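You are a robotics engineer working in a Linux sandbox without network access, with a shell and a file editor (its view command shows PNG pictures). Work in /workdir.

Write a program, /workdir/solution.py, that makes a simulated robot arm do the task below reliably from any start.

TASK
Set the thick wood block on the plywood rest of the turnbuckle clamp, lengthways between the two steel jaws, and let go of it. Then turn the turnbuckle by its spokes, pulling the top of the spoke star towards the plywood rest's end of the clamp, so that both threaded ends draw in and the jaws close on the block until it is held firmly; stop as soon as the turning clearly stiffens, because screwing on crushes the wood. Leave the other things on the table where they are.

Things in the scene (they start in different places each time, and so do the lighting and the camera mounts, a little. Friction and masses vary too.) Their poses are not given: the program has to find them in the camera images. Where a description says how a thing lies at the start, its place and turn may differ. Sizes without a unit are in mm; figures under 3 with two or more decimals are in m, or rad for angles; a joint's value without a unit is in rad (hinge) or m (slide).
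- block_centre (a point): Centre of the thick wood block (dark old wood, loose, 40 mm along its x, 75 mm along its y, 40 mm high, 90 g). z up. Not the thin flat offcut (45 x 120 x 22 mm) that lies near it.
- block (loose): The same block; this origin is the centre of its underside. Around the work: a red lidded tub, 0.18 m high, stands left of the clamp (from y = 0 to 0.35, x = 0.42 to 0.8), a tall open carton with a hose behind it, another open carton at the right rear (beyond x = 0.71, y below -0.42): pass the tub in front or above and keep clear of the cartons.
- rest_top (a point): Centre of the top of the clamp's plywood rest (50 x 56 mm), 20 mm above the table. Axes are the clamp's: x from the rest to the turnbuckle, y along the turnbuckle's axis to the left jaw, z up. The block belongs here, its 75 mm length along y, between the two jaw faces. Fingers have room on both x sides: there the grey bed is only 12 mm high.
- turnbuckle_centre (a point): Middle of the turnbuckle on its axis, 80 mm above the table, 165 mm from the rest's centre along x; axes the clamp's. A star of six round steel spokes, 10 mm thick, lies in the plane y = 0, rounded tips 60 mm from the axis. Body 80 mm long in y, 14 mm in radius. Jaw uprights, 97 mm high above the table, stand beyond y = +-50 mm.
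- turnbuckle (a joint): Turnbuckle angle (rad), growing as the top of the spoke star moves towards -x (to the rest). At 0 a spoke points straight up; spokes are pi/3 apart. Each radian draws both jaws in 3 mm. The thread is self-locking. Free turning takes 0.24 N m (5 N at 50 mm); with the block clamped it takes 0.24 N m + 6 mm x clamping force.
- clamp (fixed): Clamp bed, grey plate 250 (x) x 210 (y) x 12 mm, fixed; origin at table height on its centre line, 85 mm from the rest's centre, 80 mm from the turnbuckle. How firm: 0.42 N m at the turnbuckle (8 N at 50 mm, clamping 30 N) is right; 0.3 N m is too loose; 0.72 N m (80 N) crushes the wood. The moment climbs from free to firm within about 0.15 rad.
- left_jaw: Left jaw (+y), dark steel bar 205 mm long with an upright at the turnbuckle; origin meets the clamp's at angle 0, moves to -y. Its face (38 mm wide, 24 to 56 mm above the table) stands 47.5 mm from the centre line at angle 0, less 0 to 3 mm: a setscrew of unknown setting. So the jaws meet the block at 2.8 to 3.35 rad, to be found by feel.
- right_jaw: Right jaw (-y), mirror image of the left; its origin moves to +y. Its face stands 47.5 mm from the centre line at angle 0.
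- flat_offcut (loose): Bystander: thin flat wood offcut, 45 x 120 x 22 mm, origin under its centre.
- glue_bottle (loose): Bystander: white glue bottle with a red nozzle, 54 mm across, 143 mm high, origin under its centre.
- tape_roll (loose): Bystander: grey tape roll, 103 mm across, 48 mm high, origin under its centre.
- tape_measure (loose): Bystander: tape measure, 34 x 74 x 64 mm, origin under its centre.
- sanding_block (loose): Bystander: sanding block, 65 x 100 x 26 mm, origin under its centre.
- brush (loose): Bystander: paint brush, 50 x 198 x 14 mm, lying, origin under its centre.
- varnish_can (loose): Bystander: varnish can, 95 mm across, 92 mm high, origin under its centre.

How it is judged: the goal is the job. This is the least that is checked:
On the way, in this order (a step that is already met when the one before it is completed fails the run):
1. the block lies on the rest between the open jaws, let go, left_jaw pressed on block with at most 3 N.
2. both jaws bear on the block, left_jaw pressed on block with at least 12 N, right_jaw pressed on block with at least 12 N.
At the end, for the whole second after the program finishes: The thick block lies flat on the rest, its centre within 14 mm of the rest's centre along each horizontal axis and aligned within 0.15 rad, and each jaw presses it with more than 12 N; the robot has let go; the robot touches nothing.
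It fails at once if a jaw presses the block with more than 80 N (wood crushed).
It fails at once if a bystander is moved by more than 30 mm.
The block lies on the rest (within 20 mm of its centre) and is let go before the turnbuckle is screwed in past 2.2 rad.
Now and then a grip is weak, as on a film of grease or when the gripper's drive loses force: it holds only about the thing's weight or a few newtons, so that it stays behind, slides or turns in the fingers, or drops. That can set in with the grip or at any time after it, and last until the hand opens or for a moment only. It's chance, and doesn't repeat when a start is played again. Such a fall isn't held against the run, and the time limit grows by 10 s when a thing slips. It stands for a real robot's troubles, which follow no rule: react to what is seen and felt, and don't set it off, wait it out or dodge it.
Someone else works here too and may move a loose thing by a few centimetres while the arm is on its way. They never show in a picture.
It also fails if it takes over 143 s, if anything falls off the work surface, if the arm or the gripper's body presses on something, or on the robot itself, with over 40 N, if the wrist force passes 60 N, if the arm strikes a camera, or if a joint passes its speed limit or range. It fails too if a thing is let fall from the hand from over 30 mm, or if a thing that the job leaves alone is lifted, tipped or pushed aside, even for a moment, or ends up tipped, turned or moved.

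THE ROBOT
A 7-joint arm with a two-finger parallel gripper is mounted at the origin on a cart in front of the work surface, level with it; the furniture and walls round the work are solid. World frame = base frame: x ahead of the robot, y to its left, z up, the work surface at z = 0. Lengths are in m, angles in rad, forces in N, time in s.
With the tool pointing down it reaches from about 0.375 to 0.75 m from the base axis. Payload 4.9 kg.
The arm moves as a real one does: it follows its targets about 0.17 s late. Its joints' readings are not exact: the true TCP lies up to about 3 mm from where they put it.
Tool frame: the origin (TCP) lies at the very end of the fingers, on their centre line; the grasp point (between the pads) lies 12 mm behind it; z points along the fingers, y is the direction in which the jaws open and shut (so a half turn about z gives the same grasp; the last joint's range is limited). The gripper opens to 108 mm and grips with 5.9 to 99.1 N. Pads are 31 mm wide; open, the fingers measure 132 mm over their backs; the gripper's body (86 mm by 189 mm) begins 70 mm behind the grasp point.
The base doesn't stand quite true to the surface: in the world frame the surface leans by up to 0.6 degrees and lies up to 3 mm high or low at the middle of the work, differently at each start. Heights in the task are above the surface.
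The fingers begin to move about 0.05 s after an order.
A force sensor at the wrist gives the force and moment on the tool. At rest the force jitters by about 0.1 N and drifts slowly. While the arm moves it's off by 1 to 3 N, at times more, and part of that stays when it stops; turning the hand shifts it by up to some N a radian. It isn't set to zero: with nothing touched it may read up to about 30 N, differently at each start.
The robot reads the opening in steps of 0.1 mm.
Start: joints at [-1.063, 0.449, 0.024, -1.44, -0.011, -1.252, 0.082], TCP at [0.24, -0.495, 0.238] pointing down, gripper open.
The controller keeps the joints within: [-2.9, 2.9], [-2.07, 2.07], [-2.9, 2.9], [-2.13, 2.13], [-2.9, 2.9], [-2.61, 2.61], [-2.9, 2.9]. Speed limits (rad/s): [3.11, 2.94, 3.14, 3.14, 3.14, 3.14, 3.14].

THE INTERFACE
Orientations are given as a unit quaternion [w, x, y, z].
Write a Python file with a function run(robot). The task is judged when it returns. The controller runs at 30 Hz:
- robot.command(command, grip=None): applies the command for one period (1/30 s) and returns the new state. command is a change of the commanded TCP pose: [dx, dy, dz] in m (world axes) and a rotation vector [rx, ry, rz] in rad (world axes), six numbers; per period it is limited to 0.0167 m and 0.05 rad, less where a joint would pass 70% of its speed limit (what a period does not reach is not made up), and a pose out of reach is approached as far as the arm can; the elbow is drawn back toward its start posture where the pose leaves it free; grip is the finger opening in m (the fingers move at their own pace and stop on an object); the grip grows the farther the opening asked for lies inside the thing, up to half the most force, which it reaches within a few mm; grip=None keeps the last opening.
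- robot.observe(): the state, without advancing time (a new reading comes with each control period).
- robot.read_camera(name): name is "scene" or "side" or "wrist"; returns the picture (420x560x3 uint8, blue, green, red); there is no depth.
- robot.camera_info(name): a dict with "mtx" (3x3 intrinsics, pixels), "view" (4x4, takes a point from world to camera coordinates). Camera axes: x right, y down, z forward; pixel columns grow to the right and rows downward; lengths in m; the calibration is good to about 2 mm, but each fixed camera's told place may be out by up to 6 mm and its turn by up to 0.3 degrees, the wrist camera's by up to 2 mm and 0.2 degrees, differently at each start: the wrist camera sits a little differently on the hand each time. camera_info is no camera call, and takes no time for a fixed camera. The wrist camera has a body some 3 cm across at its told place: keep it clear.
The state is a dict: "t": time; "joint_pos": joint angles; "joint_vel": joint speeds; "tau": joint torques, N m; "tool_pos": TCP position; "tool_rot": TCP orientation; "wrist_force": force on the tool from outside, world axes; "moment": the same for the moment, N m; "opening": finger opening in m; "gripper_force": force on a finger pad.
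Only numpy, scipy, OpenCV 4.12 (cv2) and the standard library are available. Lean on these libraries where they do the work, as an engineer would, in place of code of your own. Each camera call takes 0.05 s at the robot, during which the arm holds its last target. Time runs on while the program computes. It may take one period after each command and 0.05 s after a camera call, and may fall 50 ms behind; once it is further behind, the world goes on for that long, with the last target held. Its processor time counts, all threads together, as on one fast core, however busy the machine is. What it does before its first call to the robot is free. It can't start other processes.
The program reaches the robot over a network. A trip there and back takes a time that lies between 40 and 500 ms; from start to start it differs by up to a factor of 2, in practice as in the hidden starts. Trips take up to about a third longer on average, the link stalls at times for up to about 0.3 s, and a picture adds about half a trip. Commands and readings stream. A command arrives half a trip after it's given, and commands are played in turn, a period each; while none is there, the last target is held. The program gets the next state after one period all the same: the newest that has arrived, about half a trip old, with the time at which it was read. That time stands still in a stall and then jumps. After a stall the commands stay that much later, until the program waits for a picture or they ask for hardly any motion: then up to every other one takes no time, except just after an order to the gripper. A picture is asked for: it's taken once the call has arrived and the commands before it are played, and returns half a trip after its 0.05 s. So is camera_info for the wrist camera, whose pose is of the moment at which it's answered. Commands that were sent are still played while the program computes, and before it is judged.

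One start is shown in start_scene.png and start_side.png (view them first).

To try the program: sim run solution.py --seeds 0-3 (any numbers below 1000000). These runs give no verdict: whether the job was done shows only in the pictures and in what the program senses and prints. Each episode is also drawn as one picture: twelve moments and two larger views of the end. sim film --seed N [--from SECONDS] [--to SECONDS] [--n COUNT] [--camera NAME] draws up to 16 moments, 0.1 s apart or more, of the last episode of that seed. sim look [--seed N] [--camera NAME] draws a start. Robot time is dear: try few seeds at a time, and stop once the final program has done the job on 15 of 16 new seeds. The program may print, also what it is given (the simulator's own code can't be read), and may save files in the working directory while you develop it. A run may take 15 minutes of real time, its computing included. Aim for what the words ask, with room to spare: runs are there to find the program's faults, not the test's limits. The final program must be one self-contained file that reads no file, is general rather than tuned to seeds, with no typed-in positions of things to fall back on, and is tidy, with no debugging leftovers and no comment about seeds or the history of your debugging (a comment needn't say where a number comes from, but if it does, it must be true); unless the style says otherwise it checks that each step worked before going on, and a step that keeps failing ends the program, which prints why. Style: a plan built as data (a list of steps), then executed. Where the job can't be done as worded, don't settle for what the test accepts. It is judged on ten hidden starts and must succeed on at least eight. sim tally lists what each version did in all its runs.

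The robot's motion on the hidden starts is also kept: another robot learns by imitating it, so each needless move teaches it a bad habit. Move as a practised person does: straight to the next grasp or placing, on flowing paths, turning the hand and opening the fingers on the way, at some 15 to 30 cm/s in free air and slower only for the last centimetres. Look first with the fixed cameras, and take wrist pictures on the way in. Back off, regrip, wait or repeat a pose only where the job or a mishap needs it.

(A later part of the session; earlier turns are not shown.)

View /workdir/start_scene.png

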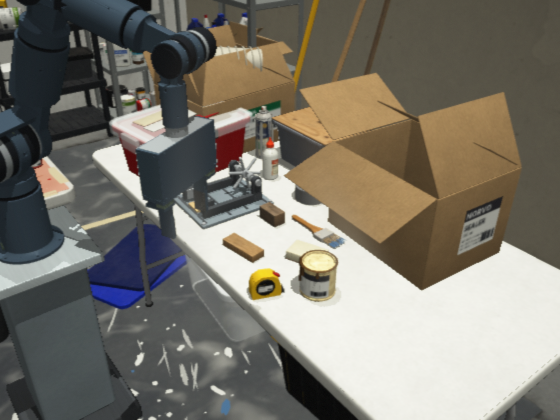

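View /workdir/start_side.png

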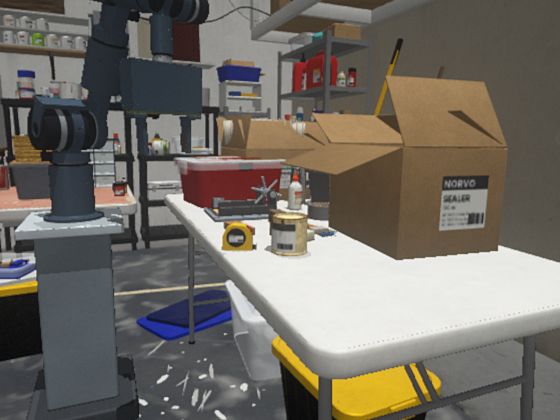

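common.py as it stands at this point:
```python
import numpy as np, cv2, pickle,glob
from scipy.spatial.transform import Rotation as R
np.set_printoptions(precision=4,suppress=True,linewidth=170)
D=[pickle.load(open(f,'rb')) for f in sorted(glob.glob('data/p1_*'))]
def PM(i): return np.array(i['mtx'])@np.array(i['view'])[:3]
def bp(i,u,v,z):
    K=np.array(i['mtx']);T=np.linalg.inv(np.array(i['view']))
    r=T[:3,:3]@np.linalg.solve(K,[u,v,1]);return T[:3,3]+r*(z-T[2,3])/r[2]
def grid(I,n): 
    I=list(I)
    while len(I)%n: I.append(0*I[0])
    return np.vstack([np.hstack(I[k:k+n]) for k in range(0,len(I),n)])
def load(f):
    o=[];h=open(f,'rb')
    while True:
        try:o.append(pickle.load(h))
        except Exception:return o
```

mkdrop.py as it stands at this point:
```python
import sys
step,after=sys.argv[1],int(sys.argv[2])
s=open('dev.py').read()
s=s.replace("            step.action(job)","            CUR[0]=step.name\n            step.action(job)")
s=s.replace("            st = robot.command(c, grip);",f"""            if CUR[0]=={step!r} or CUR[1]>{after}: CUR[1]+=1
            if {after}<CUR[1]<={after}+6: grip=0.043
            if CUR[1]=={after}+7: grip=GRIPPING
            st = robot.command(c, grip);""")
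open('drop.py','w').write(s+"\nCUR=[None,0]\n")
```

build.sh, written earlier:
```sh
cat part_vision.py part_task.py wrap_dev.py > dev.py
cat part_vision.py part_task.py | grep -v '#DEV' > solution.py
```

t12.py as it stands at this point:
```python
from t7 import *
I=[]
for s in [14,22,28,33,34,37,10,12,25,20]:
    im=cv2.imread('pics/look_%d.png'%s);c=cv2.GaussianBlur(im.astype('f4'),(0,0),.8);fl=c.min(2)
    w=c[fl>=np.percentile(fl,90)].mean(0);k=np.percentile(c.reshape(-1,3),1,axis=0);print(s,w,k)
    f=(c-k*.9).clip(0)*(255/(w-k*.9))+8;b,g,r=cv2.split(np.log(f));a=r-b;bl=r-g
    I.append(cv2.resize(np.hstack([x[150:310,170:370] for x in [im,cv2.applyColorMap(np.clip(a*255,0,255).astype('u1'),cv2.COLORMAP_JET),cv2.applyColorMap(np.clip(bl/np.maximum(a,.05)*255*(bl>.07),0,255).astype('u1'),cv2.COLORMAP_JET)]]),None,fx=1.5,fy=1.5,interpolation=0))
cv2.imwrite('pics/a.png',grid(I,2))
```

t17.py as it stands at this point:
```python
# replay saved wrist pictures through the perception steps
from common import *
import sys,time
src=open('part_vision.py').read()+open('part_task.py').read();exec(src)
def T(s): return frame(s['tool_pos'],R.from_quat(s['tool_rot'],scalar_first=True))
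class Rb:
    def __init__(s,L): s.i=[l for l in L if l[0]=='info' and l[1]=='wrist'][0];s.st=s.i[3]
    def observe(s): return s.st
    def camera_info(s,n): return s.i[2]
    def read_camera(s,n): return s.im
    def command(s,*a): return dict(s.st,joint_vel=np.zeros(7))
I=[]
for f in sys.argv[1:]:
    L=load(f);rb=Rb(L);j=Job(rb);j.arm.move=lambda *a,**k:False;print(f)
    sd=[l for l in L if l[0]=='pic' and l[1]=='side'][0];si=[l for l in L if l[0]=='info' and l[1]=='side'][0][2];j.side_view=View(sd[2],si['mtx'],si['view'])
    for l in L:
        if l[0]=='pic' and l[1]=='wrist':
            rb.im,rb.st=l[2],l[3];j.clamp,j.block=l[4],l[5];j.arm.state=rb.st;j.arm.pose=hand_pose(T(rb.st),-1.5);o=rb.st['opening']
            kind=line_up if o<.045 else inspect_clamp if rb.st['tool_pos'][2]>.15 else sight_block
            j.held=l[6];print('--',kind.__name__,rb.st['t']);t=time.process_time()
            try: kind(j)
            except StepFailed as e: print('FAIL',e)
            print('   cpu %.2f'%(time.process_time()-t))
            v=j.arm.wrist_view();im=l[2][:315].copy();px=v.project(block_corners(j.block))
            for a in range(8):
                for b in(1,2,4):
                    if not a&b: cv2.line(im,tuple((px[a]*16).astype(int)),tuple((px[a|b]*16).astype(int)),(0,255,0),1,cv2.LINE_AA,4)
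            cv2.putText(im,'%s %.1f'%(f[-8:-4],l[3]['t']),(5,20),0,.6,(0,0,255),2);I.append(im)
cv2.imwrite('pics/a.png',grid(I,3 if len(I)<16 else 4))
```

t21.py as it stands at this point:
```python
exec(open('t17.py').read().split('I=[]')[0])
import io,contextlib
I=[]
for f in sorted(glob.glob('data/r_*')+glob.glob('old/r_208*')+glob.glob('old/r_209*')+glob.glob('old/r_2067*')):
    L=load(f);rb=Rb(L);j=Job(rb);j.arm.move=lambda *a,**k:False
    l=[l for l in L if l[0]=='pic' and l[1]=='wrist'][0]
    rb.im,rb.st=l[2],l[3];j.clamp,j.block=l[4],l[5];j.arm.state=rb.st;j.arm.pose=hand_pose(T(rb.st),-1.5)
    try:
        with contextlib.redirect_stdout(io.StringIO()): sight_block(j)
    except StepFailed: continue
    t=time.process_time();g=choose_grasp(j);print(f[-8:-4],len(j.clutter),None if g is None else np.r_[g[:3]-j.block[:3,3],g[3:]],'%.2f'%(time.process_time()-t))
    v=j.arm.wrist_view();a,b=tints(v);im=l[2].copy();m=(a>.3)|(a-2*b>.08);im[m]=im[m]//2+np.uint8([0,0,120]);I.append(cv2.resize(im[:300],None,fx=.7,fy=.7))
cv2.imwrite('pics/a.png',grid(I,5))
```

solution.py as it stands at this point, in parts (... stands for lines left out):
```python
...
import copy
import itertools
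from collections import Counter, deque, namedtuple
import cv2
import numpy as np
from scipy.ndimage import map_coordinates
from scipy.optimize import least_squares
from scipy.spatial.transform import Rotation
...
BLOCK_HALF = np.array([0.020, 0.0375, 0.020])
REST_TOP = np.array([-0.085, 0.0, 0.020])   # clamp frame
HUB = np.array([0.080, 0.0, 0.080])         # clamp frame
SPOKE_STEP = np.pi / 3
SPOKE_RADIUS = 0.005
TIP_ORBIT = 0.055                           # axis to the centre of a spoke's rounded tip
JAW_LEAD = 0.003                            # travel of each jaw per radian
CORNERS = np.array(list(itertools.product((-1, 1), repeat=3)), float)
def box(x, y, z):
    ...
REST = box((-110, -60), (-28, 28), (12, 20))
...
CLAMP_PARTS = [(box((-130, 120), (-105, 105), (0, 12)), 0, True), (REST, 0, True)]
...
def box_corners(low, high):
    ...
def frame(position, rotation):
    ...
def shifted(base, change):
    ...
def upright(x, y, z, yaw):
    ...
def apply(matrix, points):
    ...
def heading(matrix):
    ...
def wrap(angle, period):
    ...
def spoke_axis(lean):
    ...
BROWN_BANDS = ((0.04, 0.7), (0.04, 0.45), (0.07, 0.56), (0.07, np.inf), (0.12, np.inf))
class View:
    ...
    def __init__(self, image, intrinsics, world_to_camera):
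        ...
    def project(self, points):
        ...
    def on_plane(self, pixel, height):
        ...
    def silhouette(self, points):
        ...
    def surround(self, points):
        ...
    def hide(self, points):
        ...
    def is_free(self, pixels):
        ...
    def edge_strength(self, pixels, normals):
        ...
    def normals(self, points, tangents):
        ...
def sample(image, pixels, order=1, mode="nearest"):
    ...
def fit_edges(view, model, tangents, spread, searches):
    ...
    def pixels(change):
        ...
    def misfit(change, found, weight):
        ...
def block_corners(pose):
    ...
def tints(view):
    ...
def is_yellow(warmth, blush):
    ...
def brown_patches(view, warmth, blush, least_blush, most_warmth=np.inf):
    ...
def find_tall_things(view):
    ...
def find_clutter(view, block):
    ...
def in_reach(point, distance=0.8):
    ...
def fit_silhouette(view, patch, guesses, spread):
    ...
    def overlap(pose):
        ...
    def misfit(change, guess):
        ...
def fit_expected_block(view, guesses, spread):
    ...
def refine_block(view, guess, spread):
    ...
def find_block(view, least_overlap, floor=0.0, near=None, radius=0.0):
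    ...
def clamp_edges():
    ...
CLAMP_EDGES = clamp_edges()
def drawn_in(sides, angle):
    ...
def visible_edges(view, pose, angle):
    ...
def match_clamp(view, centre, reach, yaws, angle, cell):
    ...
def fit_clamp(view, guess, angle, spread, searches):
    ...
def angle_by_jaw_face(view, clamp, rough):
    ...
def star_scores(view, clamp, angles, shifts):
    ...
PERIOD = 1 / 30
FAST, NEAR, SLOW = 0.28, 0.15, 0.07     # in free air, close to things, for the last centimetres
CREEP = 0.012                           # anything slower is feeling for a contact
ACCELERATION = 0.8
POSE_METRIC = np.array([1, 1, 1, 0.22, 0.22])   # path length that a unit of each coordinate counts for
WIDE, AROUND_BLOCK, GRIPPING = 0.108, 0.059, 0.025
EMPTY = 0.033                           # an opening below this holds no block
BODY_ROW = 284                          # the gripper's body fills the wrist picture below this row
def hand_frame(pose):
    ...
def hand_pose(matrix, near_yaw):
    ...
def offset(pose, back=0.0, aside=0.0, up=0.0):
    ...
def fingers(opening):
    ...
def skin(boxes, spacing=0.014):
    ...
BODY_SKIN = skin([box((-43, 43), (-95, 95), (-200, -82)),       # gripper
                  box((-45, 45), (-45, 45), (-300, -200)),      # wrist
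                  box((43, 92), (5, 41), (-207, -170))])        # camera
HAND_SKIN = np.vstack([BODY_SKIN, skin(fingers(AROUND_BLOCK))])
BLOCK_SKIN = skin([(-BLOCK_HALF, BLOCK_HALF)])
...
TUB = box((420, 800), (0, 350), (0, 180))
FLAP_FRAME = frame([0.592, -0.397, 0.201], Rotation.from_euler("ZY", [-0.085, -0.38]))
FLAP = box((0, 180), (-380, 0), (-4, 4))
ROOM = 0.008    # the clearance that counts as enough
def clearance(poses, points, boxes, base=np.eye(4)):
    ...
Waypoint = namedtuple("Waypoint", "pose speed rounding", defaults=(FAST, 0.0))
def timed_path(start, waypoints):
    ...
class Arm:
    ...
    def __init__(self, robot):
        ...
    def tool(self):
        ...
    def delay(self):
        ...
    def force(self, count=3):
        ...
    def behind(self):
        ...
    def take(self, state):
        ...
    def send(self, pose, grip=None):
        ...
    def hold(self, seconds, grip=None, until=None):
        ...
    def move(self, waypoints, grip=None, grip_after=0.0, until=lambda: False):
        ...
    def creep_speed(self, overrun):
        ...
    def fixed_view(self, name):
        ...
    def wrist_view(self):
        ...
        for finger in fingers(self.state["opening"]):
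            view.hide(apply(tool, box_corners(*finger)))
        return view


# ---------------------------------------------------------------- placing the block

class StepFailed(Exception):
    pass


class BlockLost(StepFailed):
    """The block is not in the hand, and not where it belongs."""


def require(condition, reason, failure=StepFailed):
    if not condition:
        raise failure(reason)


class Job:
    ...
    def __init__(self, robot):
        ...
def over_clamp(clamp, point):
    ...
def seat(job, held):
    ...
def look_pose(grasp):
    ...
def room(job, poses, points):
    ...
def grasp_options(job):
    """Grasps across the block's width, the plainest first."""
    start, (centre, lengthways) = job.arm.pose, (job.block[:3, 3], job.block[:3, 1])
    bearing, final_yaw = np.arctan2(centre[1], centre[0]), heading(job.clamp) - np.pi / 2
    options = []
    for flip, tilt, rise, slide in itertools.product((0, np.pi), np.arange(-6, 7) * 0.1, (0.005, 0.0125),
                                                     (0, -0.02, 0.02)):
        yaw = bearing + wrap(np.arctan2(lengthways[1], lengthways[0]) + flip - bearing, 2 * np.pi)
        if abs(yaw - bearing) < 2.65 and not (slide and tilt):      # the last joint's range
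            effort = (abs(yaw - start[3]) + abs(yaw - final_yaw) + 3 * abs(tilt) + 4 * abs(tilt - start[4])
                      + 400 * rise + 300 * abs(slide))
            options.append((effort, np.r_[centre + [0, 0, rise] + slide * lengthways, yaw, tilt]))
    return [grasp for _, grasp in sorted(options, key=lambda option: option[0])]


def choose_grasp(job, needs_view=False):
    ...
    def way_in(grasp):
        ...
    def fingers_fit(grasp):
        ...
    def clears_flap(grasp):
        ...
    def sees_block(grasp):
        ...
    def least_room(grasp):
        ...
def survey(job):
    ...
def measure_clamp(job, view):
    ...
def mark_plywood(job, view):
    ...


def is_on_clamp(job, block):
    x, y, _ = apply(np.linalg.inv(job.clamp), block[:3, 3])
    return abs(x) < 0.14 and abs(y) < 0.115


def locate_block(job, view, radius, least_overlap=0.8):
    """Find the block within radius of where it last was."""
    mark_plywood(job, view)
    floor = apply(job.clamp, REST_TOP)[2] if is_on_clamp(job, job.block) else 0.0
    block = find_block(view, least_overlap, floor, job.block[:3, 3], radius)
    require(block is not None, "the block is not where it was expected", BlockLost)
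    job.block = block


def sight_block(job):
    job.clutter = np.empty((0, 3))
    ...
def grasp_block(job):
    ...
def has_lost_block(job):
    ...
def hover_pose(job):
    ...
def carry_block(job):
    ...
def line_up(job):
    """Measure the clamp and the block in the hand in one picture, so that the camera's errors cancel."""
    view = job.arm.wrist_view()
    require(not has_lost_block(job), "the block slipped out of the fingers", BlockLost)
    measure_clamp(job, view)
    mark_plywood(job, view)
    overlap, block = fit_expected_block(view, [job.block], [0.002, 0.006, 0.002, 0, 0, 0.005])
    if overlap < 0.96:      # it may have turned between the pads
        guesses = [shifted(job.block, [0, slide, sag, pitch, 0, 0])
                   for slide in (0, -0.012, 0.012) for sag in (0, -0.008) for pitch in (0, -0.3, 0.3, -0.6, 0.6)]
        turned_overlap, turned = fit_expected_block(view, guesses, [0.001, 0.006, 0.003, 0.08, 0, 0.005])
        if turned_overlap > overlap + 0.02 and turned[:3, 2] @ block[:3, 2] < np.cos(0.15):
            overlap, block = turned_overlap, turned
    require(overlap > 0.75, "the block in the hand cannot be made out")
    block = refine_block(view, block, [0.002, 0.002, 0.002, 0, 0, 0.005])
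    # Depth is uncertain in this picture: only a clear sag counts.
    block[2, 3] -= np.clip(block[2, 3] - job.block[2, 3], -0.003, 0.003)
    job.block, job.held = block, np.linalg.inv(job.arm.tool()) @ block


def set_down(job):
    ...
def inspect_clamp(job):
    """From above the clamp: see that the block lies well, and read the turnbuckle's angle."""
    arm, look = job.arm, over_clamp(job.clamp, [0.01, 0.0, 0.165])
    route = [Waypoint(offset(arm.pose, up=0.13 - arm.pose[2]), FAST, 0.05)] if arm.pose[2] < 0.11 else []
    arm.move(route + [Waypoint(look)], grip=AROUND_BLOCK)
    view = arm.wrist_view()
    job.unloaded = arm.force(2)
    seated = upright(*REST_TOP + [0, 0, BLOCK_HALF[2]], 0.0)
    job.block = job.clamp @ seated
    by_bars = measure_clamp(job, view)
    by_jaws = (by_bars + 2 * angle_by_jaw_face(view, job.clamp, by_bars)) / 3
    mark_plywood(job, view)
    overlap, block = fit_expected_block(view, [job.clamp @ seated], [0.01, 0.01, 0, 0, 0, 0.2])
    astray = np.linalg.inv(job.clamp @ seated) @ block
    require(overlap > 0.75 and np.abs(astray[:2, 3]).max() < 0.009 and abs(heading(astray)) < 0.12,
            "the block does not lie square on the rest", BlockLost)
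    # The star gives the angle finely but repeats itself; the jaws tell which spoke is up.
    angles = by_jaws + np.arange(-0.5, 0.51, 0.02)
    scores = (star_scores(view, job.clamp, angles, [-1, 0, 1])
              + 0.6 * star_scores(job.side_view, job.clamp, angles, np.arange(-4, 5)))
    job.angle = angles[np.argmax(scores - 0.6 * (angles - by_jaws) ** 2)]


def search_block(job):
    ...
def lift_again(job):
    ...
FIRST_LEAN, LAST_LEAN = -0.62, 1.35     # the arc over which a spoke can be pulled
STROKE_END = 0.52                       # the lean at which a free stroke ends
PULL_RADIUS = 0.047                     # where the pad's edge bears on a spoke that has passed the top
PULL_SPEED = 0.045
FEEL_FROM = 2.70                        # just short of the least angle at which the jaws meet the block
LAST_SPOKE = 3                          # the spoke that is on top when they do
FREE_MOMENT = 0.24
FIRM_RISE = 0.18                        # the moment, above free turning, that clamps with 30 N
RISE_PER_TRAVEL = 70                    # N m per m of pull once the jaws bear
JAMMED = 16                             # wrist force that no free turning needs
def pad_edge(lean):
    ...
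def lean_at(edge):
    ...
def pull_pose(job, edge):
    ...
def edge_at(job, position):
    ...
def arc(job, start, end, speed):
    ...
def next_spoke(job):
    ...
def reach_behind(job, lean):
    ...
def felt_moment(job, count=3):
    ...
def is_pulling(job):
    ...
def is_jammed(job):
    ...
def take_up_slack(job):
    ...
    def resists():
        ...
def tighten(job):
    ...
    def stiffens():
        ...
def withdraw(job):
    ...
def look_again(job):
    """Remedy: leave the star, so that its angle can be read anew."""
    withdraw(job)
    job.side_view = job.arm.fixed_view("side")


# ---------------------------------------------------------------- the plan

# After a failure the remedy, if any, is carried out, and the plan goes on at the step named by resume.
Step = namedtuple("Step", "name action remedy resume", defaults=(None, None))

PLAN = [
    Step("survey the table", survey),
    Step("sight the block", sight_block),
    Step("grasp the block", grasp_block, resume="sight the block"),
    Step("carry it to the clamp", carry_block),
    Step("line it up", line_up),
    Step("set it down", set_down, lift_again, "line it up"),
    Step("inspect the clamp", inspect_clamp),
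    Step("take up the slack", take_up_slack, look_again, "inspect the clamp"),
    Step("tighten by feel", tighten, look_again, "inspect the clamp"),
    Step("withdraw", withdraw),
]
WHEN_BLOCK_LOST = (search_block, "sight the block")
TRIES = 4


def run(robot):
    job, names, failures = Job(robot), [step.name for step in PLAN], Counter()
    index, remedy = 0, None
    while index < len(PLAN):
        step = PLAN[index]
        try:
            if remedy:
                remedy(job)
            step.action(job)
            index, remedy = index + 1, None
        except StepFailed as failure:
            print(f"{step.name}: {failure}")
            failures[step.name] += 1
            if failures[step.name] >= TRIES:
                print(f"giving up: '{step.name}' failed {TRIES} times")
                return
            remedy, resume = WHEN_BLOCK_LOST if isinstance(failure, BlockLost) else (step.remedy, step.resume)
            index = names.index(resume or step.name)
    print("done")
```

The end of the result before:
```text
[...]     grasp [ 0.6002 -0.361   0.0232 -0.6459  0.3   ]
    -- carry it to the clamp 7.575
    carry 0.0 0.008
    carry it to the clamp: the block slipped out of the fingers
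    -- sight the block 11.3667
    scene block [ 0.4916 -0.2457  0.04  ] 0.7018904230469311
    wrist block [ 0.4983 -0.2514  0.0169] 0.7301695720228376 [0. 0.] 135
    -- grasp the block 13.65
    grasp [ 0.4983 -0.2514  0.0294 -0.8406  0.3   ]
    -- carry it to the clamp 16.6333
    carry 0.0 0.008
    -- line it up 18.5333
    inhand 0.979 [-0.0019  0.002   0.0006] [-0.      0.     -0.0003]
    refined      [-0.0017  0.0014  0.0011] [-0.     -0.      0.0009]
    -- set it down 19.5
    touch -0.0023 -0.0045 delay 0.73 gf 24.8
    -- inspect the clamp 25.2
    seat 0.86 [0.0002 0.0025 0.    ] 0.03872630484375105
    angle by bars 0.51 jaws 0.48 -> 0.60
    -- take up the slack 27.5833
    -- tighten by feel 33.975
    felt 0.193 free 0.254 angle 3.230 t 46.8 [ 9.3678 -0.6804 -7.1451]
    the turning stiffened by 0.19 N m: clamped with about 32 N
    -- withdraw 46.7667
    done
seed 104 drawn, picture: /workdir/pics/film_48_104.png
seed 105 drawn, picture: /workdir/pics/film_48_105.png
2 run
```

```bash
cd /workdir && cat > t26.py <<'E'
from common import *
import sys
I=[]
for l in load(sys.argv[1]):
    if l[0]=='pic':
        im=l[2].copy();cv2.putText(im,'%s %.1f'%(l[1],l[3]['t']),(5,20),0,.6,(0,0,255),2);I.append(im)
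cv2.imwrite('pics/a.png',grid(I[int(sys.argv[2]):int(sys.argv[3])],3))
E
python3 t26.py data/r_22023_3736.pkl 3 12
```

View /workdir/pics/a.png

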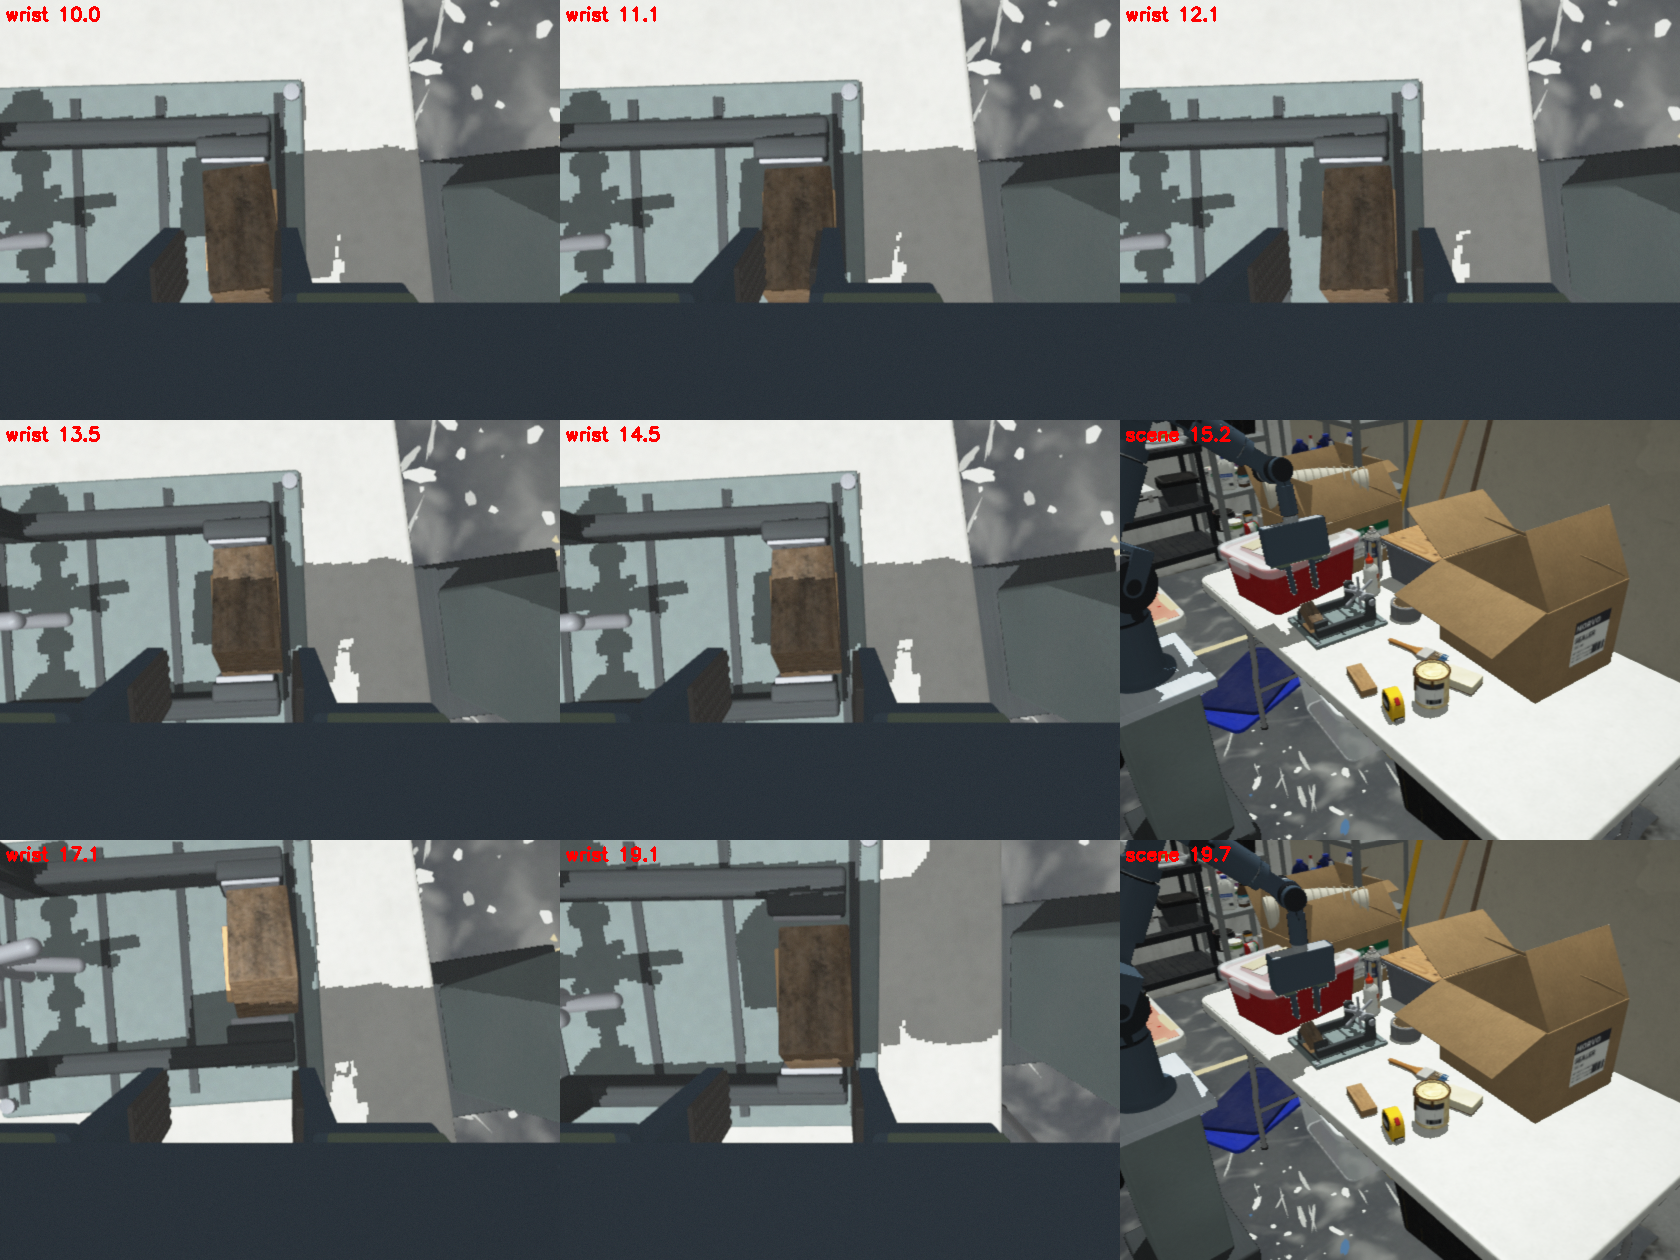

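```bash
cd /workdir && cat > t27.py <<'E'
from common import *
import sys,time
src=open('part_vision.py').read()+open('part_task.py').read();exec(src)
exec(open('t17.py').read().split("exec(src)")[1].split("I=[]")[0])
I=[]
SEATED=upright(*REST_TOP + [0, 0, BLOCK_HALF[2]], 0.0)
for f in sys.argv[1:]:
    L=load(f);rb=Rb(L);j=Job(rb);j.arm.move=lambda *a,**k:False
    for l in L:
        if l[0]=='pic' and l[1]=='wrist' and len(l)>6 and l[3]['opening']>.05 and l[3]['t']>11 and abs(apply(np.linalg.inv(l[4]),l[3]['tool_pos'])[1])<.06:
            rb.im,rb.st=l[2],l[3];j.clamp=l[4];j.arm.state=rb.st;j.arm.pose=hand_pose(T(rb.st),-1.5)
            v=j.arm.wrist_view();j.block=j.clamp@SEATED
            try: measure_clamp(j,v) if 0 else exec("import io,contextlib\nwith contextlib.redirect_stdout(io.StringIO()): measure_clamp(j,v)")
            except StepFailed as e: print(e)
            mark_plywood(j,v);o=f[-8:-4]+' %.1f'%l[3]['t'];best=(0,None)
            for p in (0,-.45,.45):
                ov,b=fit_expected_block(v,[j.clamp@shifted(SEATED,[0,0,.03*abs(p),p,0,0])],[0.01,0.01,0,0,0,0.2])
                o+=' | %.2f %s'%(ov,(apply(np.linalg.inv(j.clamp@SEATED),b[:3,3])*1e3).round()[:2])
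                if ov>best[0]: best=ov,b
            print(o)
            im=l[2][:315].copy();px=v.project(block_corners(best[1] if best[0] else b))
            cv2.drawContours(im,cv2.findContours(v.plywood,0,1)[0],-1,(255,0,0),1)
            for a in range(8):
                for b in(1,2,4):
                    if not a&b: cv2.line(im,tuple((px[a]*16).astype(int)),tuple((px[a|b]*16).astype(int)),(0,255,0),1,cv2.LINE_AA,4)
            I.append(im[:,150:])
cv2.imwrite('pics/a.png',grid(I[:16],4))
E
python3 t27.py data/r_22023* data/r_2209* data/r_214* data/r_215* old/r_2067* old/r_208* old/r_209* old/r_211* old/r_212*
```

View /workdir/pics/a.png

```text
3735 11.9 | 0.89 [-3. -3.] | 0.77 [-4. -3.] | 0.88 [-4. -3.]
3735 13.5 | 0.85 [-4. -8.] | 0.66 [-4. -4.] | 0.68 [-4. -4.]
3735 23.2 | 0.85 [ 1. -3.] | 0.69 [ 5. -2.] | 0.72 [ 4. -1.]
3736 12.1 | 0.92 [-4. -5.] | 0.85 [-4. -0.] | 0.96 [-4.  0.]
3736 13.5 | 0.73 [-4. -1.] | 0.92 [-4. -1.] | 0.95 [-4. -0.]
3736 14.5 | 0.74 [-4.  1.] | 0.91 [-4. -1.] | 0.95 [-4. -0.]
3736 19.1 | 0.74 [-5. -4.] | 0.92 [-5.  0.] | 0.97 [-4.  1.]
3774 24.1 | 0.88 [ 0. -1.] | 0.72 [ 4. -0.] | 0.74 [ 4. -1.]
3775 11.3 | 0.00 [0. 0.] | 0.00 [0. 0.] | 0.00 [0. 0.]
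3775 27.6 | 0.87 [0. 3.] | 0.78 [4. 0.] | 0.73 [4. 1.]
2839 16.0 | 0.89 [ 1. -2.] | 0.74 [ 4. -1.] | 0.76 [ 4. -2.]
2840 18.7 | 0.88 [-0. -2.] | 0.73 [ 4. -1.] | 0.76 [ 4. -1.]
2841 20.7 | 0.87 [-1. -1.] | 0.73 [ 3. -0.] | 0.74 [ 3. -0.]
2842 26.2 | 0.90 [-0. -1.] | 0.77 [ 4. -1.] | 0.78 [ 4. -2.]
2888 16.4 | 0.89 [-2. -1.] | 0.76 [ 2. -1.] | 0.78 [ 1. -2.]
2891 17.2 | 0.85 [ 0. -2.] | 0.71 [ 4. -1.] | 0.73 [ 4. -1.]
2894 15.6 | 0.87 [ 0. -2.] | 0.72 [ 4. -0.] | 0.74 [ 4. -1.]
2912 17.3 | 0.87 [-1. -1.] | 0.74 [ 3. -0.] | 0.75 [ 3. -0.]
2239 16.9 | 0.87 [ 0. -1.] | 0.72 [4. 0.] | 0.73 [4. 0.]
2242 17.9 | 0.92 [ 0. -1.] | 0.76 [ 4. -0.] | 0.78 [ 4. -2.]
2240 14.5 | 0.86 [ 1. -0.] | 0.72 [5. 1.] | 0.72 [5. 0.]
2241 13.9 | 0.86 [ 2. -0.] | 0.72 [5. 1.] | 0.73 [ 5. -2.]
2375 16.6 | 0.87 [ 0. -1.] | 0.72 [4. 0.] | 0.72 [4. 0.]
2379 19.9 | 0.91 [0. 0.] | 0.77 [4. 1.] | 0.77 [ 4. -1.]
2379 21.2 | 0.91 [ 0. -0.] | 0.77 [4. 1.] | 0.77 [ 4. -1.]
2376 15.5 | 0.87 [-0. -1.] | 0.72 [ 4. -1.] | 0.74 [ 4. -1.]
2380 17.6 | 0.88 [-0. -3.] | 0.72 [ 4. -2.] | 0.76 [ 3. -1.]
2409 15.9 | 0.87 [-1. -1.] | 0.74 [ 3. -0.] | 0.75 [ 3. -0.]
2648 16.3 | 0.91 [-0. -0.] | 0.77 [ 3. -0.] | 0.78 [ 3. -1.]
2652 16.2 | 0.90 [-0. -2.] | 0.77 [ 3. -1.] | 0.79 [ 3. -2.]
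2654 16.2 | 0.89 [-1. -1.] | 0.76 [ 3. -0.] | 0.76 [ 3. -0.]
2682 18.2 | 0.89 [-1. -2.] | 0.75 [ 3. -1.] | 0.76 [ 3. -1.]
2690 14.7 | 0.88 [ 1. -1.] | 0.72 [ 5. -1.] | 0.74 [ 5. -1.]
```

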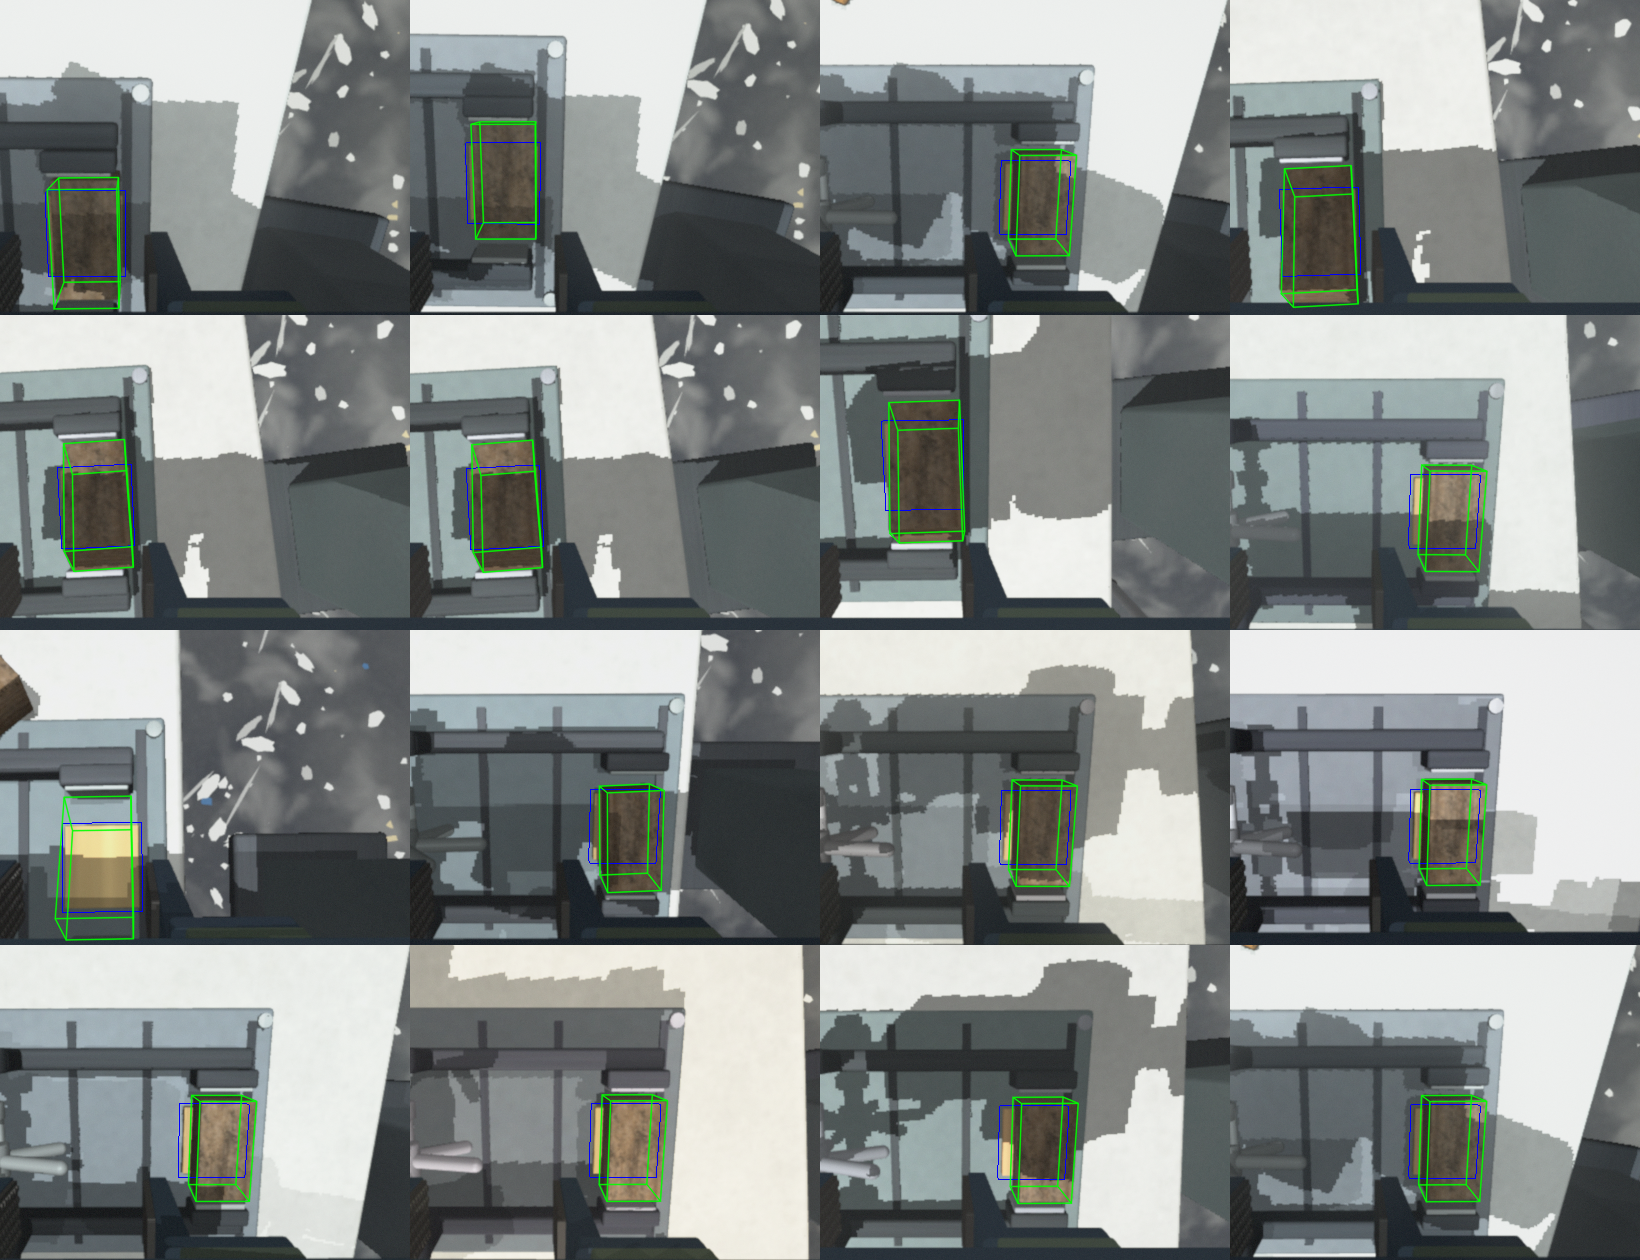

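```bash
cd /workdir && python3 - <<'E'
s=open('part_task.py').read()
def rep(a,b):
    global s
    assert s.count(a)==1,a
    s=s.replace(a,b)
rep('''def require(''','''class BlockFell(StepFailed):
    """The block fell while over the rest, so it may lie where it belongs."""


def require(''')
rep('''def locate_block(job, view, radius, least_overlap=0.8):
    """Find the block within radius of where it last was."""
    mark_plywood(job, view)
    floor = apply(job.clamp, REST_TOP)[2] if is_on_clamp(job, job.block) else 0.0
    block = find_block(view, least_overlap, floor, job.block[:3, 3], radius)
    require(''','''def fit_between_jaws(job, view):
    """Best (overlap, pose) for a block that lies flat on the rest or, after a fall, is wedged aslant over it."""
    guesses = [job.clamp @ shifted(SEATED, [0, 0, 0.03 * abs(pitch), pitch, 0, 0]) for pitch in (0, -0.45, 0.45)]
    return max((fit_expected_block(view, [guess], [0.01, 0.01, 0, 0, 0, 0.2]) for guess in guesses),
               key=lambda fit: fit[0])


def locate_block(job, view, radius, least_overlap=0.8):
    """Find the block between the jaws, or else within radius of where it last was."""
    mark_plywood(job, view)
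    floor, overlap = 0.0, 0.0
    if is_on_clamp(job, job.block):
        floor = apply(job.clamp, REST_TOP)[2]
        overlap, block = fit_between_jaws(job, view)
    if overlap < 0.82:
        block = find_block(view, least_overlap, floor, job.block[:3, 3], radius)
    require(''')
rep('''    require(not has_lost_block(job), "the block slipped out of the fingers", BlockLost)
    measure_clamp''','''    require(not has_lost_block(job), "the block slipped out of the fingers", BlockFell)
    measure_clamp''')
rep('''    seated = upright(*REST_TOP + [0, 0, BLOCK_HALF[2]], 0.0)
    job.block = job.clamp @ seated
''','''    job.block = job.clamp @ SEATED
''')
rep('''    overlap, block = fit_expected_block(view, [job.clamp @ seated], [0.01, 0.01, 0, 0, 0, 0.2])
    astray = np.linalg.inv(job.clamp @ seated) @ block
''','''    overlap, block = fit_between_jaws(job, view)
    astray = np.linalg.inv(job.clamp @ SEATED) @ block
''')
rep('''    require(overlap > 0.75 and np.abs(astray[:2, 3]).max() < 0.009 and abs(heading(astray)) < 0.12,
            "the block does not lie square on the rest", BlockLost)''','''    is_square = np.abs(astray[:2, 3]).max() < 0.009 and Rotation.from_matrix(astray[:3, :3]).magnitude() < 0.12
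    require(overlap > 0.75 and is_square, "the block does not lie square on the rest", BlockLost)''')
rep('''class StepFailed(Exception):
    pass
''','''SEATED = upright(*REST_TOP + [0, 0, BLOCK_HALF[2]], 0.0)    # where the block belongs, in the clamp frame


class StepFailed(Exception):
    """A step did not have its effect."""
''')
rep('''WHEN_BLOCK_LOST = (search_block, "sight the block")
''','''# These mishaps have their own (remedy, resume), whichever step they befall.
MISHAPS = {BlockLost: (search_block, "sight the block"), BlockFell: (None, "inspect the clamp")}
''')
rep('''WHEN_BLOCK_LOST if isinstance(failure, BlockLost) else (step.remedy, step.resume)''','''MISHAPS.get(type(failure), (step.remedy, step.resume))''')
rep('''        if abs(yaw - bearing) < 2.65 and not (slide and tilt):      # the last joint's range
''','''        within_joint_range = abs(yaw - bearing) < 2.65
        if within_joint_range and not (slide and tilt):
''')
open('part_task.py','w').write(s)
E
sh build.sh; python3 mkdrop.py "line it up" 0; sim run drop.py --seeds 102-104 2>&1 | cut -c1-200 | grep -v -e 'clamp \[' -e printed
```

```text
seed 102: ran (41.57 s, 1.43 s of it while the program computed)
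  peaks (forces smoothed over 0.04 s; joint_speed as a share of its limit): {'wrist_N': 25.4, 'joint_speed': 0.47}; upsets: ['block was moved 26 mm at 3.2 s']
    /workdir/data/r_22275_3886.pkl
    -- survey the table 0.0
    -- sight the block 1.1583
    scene block [ 0.5327 -0.3367  0.02  ] 1.8360672605244581
    wrist block [ 0.5113 -0.3302  0.0126] 1.7769382765070125 [0. 0.] 3
    -- grasp the block 4.4917
    grasp [ 0.5113 -0.3302  0.0176  0.2061  0.2   ]
    -- carry it to the clamp 6.475
    carry 0.0 0.008
    -- line it up 9.2583
    inhand 0.637 [-0.0094 -0.0078 -0.0017] [ 0.     -0.     -0.0025]
    turned 0.731 [-0.0022 -0.0061 -0.0216] [ 0.6366 -0.0013  0.0043]
    line it up: the block in the hand cannot be made out
    -- line it up 10.1167
    line it up: the block slipped out of the fingers
    -- inspect the clamp 10.975
    seat 0.88 [ 0.0076  0.0008 -0.    ] -0.18231871133546662
    inspect the clamp: the block does not lie square on the rest
    -- sight the block 14.2667
    scene block [ 0.4911 -0.1214  0.036 ] -0.2602012950937508
    wrist block [ 0.4919 -0.1161  0.0353] -0.2843916590293337 [0.023  0.0058] 0
    -- grasp the block 16.15
    grasp [ 0.4919 -0.1161  0.0403 -1.8551 -0.5   ]
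    -- carry it to the clamp 18.2167
    carry 0.0 0.008
    -- line it up 19.275
    inhand 0.984 [-0.0007  0.0009  0.    ] [-0. -0. -0.]
    refined      [-0.0007  0.0001  0.0008] [-0.     0.    -0.001]
    -- set it down 20.0583
    touch 0.0007 -0.0016 delay 0.53 gf 16.4
    -- inspect the clamp 23.275
    seat 0.87 [0.0015 0.0022 0.    ] 0.007347221668483378
    angle by bars 1.04 jaws 0.98 -> 1.06
    -- take up the slack 25.4667
    -- tighten by feel 30.9
    felt 0.195 free 0.281 angle 3.071 t 38.7 [ 7.5547 -0.8792 -6.9937]
    the turning stiffened by 0.20 N m: clamped with about 33 N
    -- withdraw 38.6833
    done
seed 103: ran (63.8 s, 2.01 s of it while the program computed)
  peaks (forces smoothed over 0.04 s; joint_speed as a share of its limit): {'wrist_N': 38.79, 'joint_speed': 0.38}; upsets: ['block was moved 18 mm at 3.0 s']
    /workdir/data/r_22275_3888.pkl
    -- survey the table 0.0
    -- sight the block 1.55
    scene block [ 0.4065 -0.4384  0.02  ] 0.9616665329550281
    wrist block [ 0.4103 -0.4448  0.0122] 0.8932962331248726 [0. 0.] 2
    -- grasp the block 4.2
    grasp [ 0.4103 -0.4448  0.0172 -0.6775  0.    ]
    -- carry it to the clamp 6.5417
    carry 0.0 0.008
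    -- line it up 8.5667
    inhand 0.663 [-0.0044 -0.0031 -0.0033] [-0.      0.     -0.0042]
    turned 0.792 [-0.0022  0.0016 -0.0196] [-0.2553 -0.0009 -0.0058]
    refined      [-0.0017  0.0033 -0.0236] [-0.2553 -0.0005 -0.0027]
    -- set it down 9.625
    touch 0.0421 0.0462 delay 0.73 gf 0.0
    -- inspect the clamp 11.1167
    seat 0.90 [-0.0179 -0.0035  0.    ] 0.107013553902858
    inspect the clamp: the block does not lie square on the rest
    -- sight the block 14.6917
    scene block [ 0.4543 -0.2413  0.0365] 0.27744787935849624
    wrist block [ 0.4511 -0.2387  0.0368] 0.27637772157950485 [ 0.0007 -0.6012] 0
    -- grasp the block 16.5417
    grasp [ 0.4511 -0.2387  0.0418 -1.295   0.    ]
    -- carry it to the clamp 18.6417
    carry 0.0 0.008
    -- line it up 20.075
    inhand 0.978 [-0.0009  0.0043 -0.0032] [ 0.      0.     -0.0018]
    refined      [-0.0017  0.0021 -0.0027] [ 0.      0.     -0.0025]
    -- set it down 21.0
    touch 0.0188 0.0028 delay 0.67 gf 20.2
    -- inspect the clamp 23.5167
    seat 0.90 [0.0028 0.0033 0.0151] 0.024129466361572652
    inspect the clamp: the block does not lie square on the rest
    -- sight the block 27.375
    scene block [ 0.474  -0.231   0.0497] 0.1874630214166424
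    wrist block [ 0.4721 -0.2329  0.0468] 0.1643698810996541 [-0.0034  0.4773] 0
    -- grasp the block 29.425
    grasp [ 0.4721 -0.2329  0.0518 -1.4083  0.3   ]
    -- carry it to the clamp 31.55
    carry 0.0 0.008
    -- line it up 32.6667
    inhand 0.985 [-0.0011  0.0013 -0.001 ] [0.    0.    0.003]
    refined      [-0.0008  0.0007 -0.002 ] [-0.      0.      0.0045]
    -- set it down 33.575
    touch -0.0030 -0.0053 delay 0.60 gf 20.3
    -- inspect the clamp 38.4083
    seat 0.86 [-0.0013 -0.001  -0.    ] -0.010580639612508477
    angle by bars 0.45 jaws 0.25 -> 0.41
    -- take up the slack 40.8417
    -- tighten by feel 49.25
    felt 0.184 free 0.253 angle 3.157 t 60.8 [ 8.2453 -0.0561 -7.7224]
    the turning stiffened by 0.18 N m: clamped with about 31 N
    -- withdraw 60.7833
    done
seed 104: ran (43.08 s, 2.02 s of it while the program computed)
  peaks (forces smoothed over 0.04 s; joint_speed as a share of its limit): {'wrist_N': 21.73, 'joint_speed': 0.36}
    /workdir/data/r_22275_3887.pkl
    -- survey the table 0.0
    -- sight the block 1.2583
    scene block [ 0.4237 -0.4566  0.02  ] 1.0191908630133544
    wrist block [ 0.4253 -0.4488  0.0148] 1.0776277138556742 [0. 0.] 0
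    -- grasp the block 3.9083
    grasp [ 0.4253 -0.4488  0.0198 -0.4932  0.    ]
    -- carry it to the clamp 6.025
    carry 0.0 0.008
    -- line it up 8.6083
    inhand 0.794 [-0.0062  0.0007 -0.0016] [0.     0.     0.0014]
    turned 0.810 [-0.0044  0.0004 -0.0084] [ 0.0973 -0.0001  0.0008]
    refined      [-0.0058  0.0011 -0.0017] [0.     0.     0.0006]
    -- set it down 9.4083
    touch 0.0575 0.0372 delay 0.57 gf 0.0
    -- inspect the clamp 10.7333
    seat 0.84 [0.007  0.0008 0.    ] 0.14168023893310638
    inspect the clamp: the block does not lie square on the rest
    -- sight the block 14.0667
    scene block [ 0.4733 -0.1278  0.0389] -0.003673964999854671
    wrist block [ 0.4722 -0.1256  0.0358] -0.02557164412545404 [-0.0138  0.0165] 0
    -- grasp the block 16.1
    grasp [ 0.4722 -0.1256  0.0408 -1.5966 -0.1   ]
    -- carry it to the clamp 18.3833
    carry 0.0 0.008
    -- line it up 19.4333
    inhand 0.993 [0.0001 0.0002 0.0003] [0.     0.     0.0001]
    refined      [-0.0003 -0.0005  0.0007] [ 0.     -0.     -0.0009]
    -- set it down 20.2667
    touch -0.0016 -0.0040 delay 0.57 gf 17.0
    -- inspect the clamp 24.4583
    seat 0.85 [ 0.0006 -0.0021 -0.    ] 0.003249661769629827
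    angle by bars 1.42 jaws 1.32 -> 1.32
    -- take up the slack 26.5667
    -- tighten by feel 31.8083
    felt 0.196 free 0.240 angle 3.107 t 40.1 [ 7.1595 -0.7512 -7.3665]
    the turning stiffened by 0.20 N m: clamped with about 33 N
    -- withdraw 40.1
    done
seed 102 drawn, picture: /workdir/pics/film_51_102.png
seed 103 drawn, picture: /workdir/pics/film_51_103.png
seed 104 drawn, picture: /workdir/pics/film_51_104.png
3 run
```

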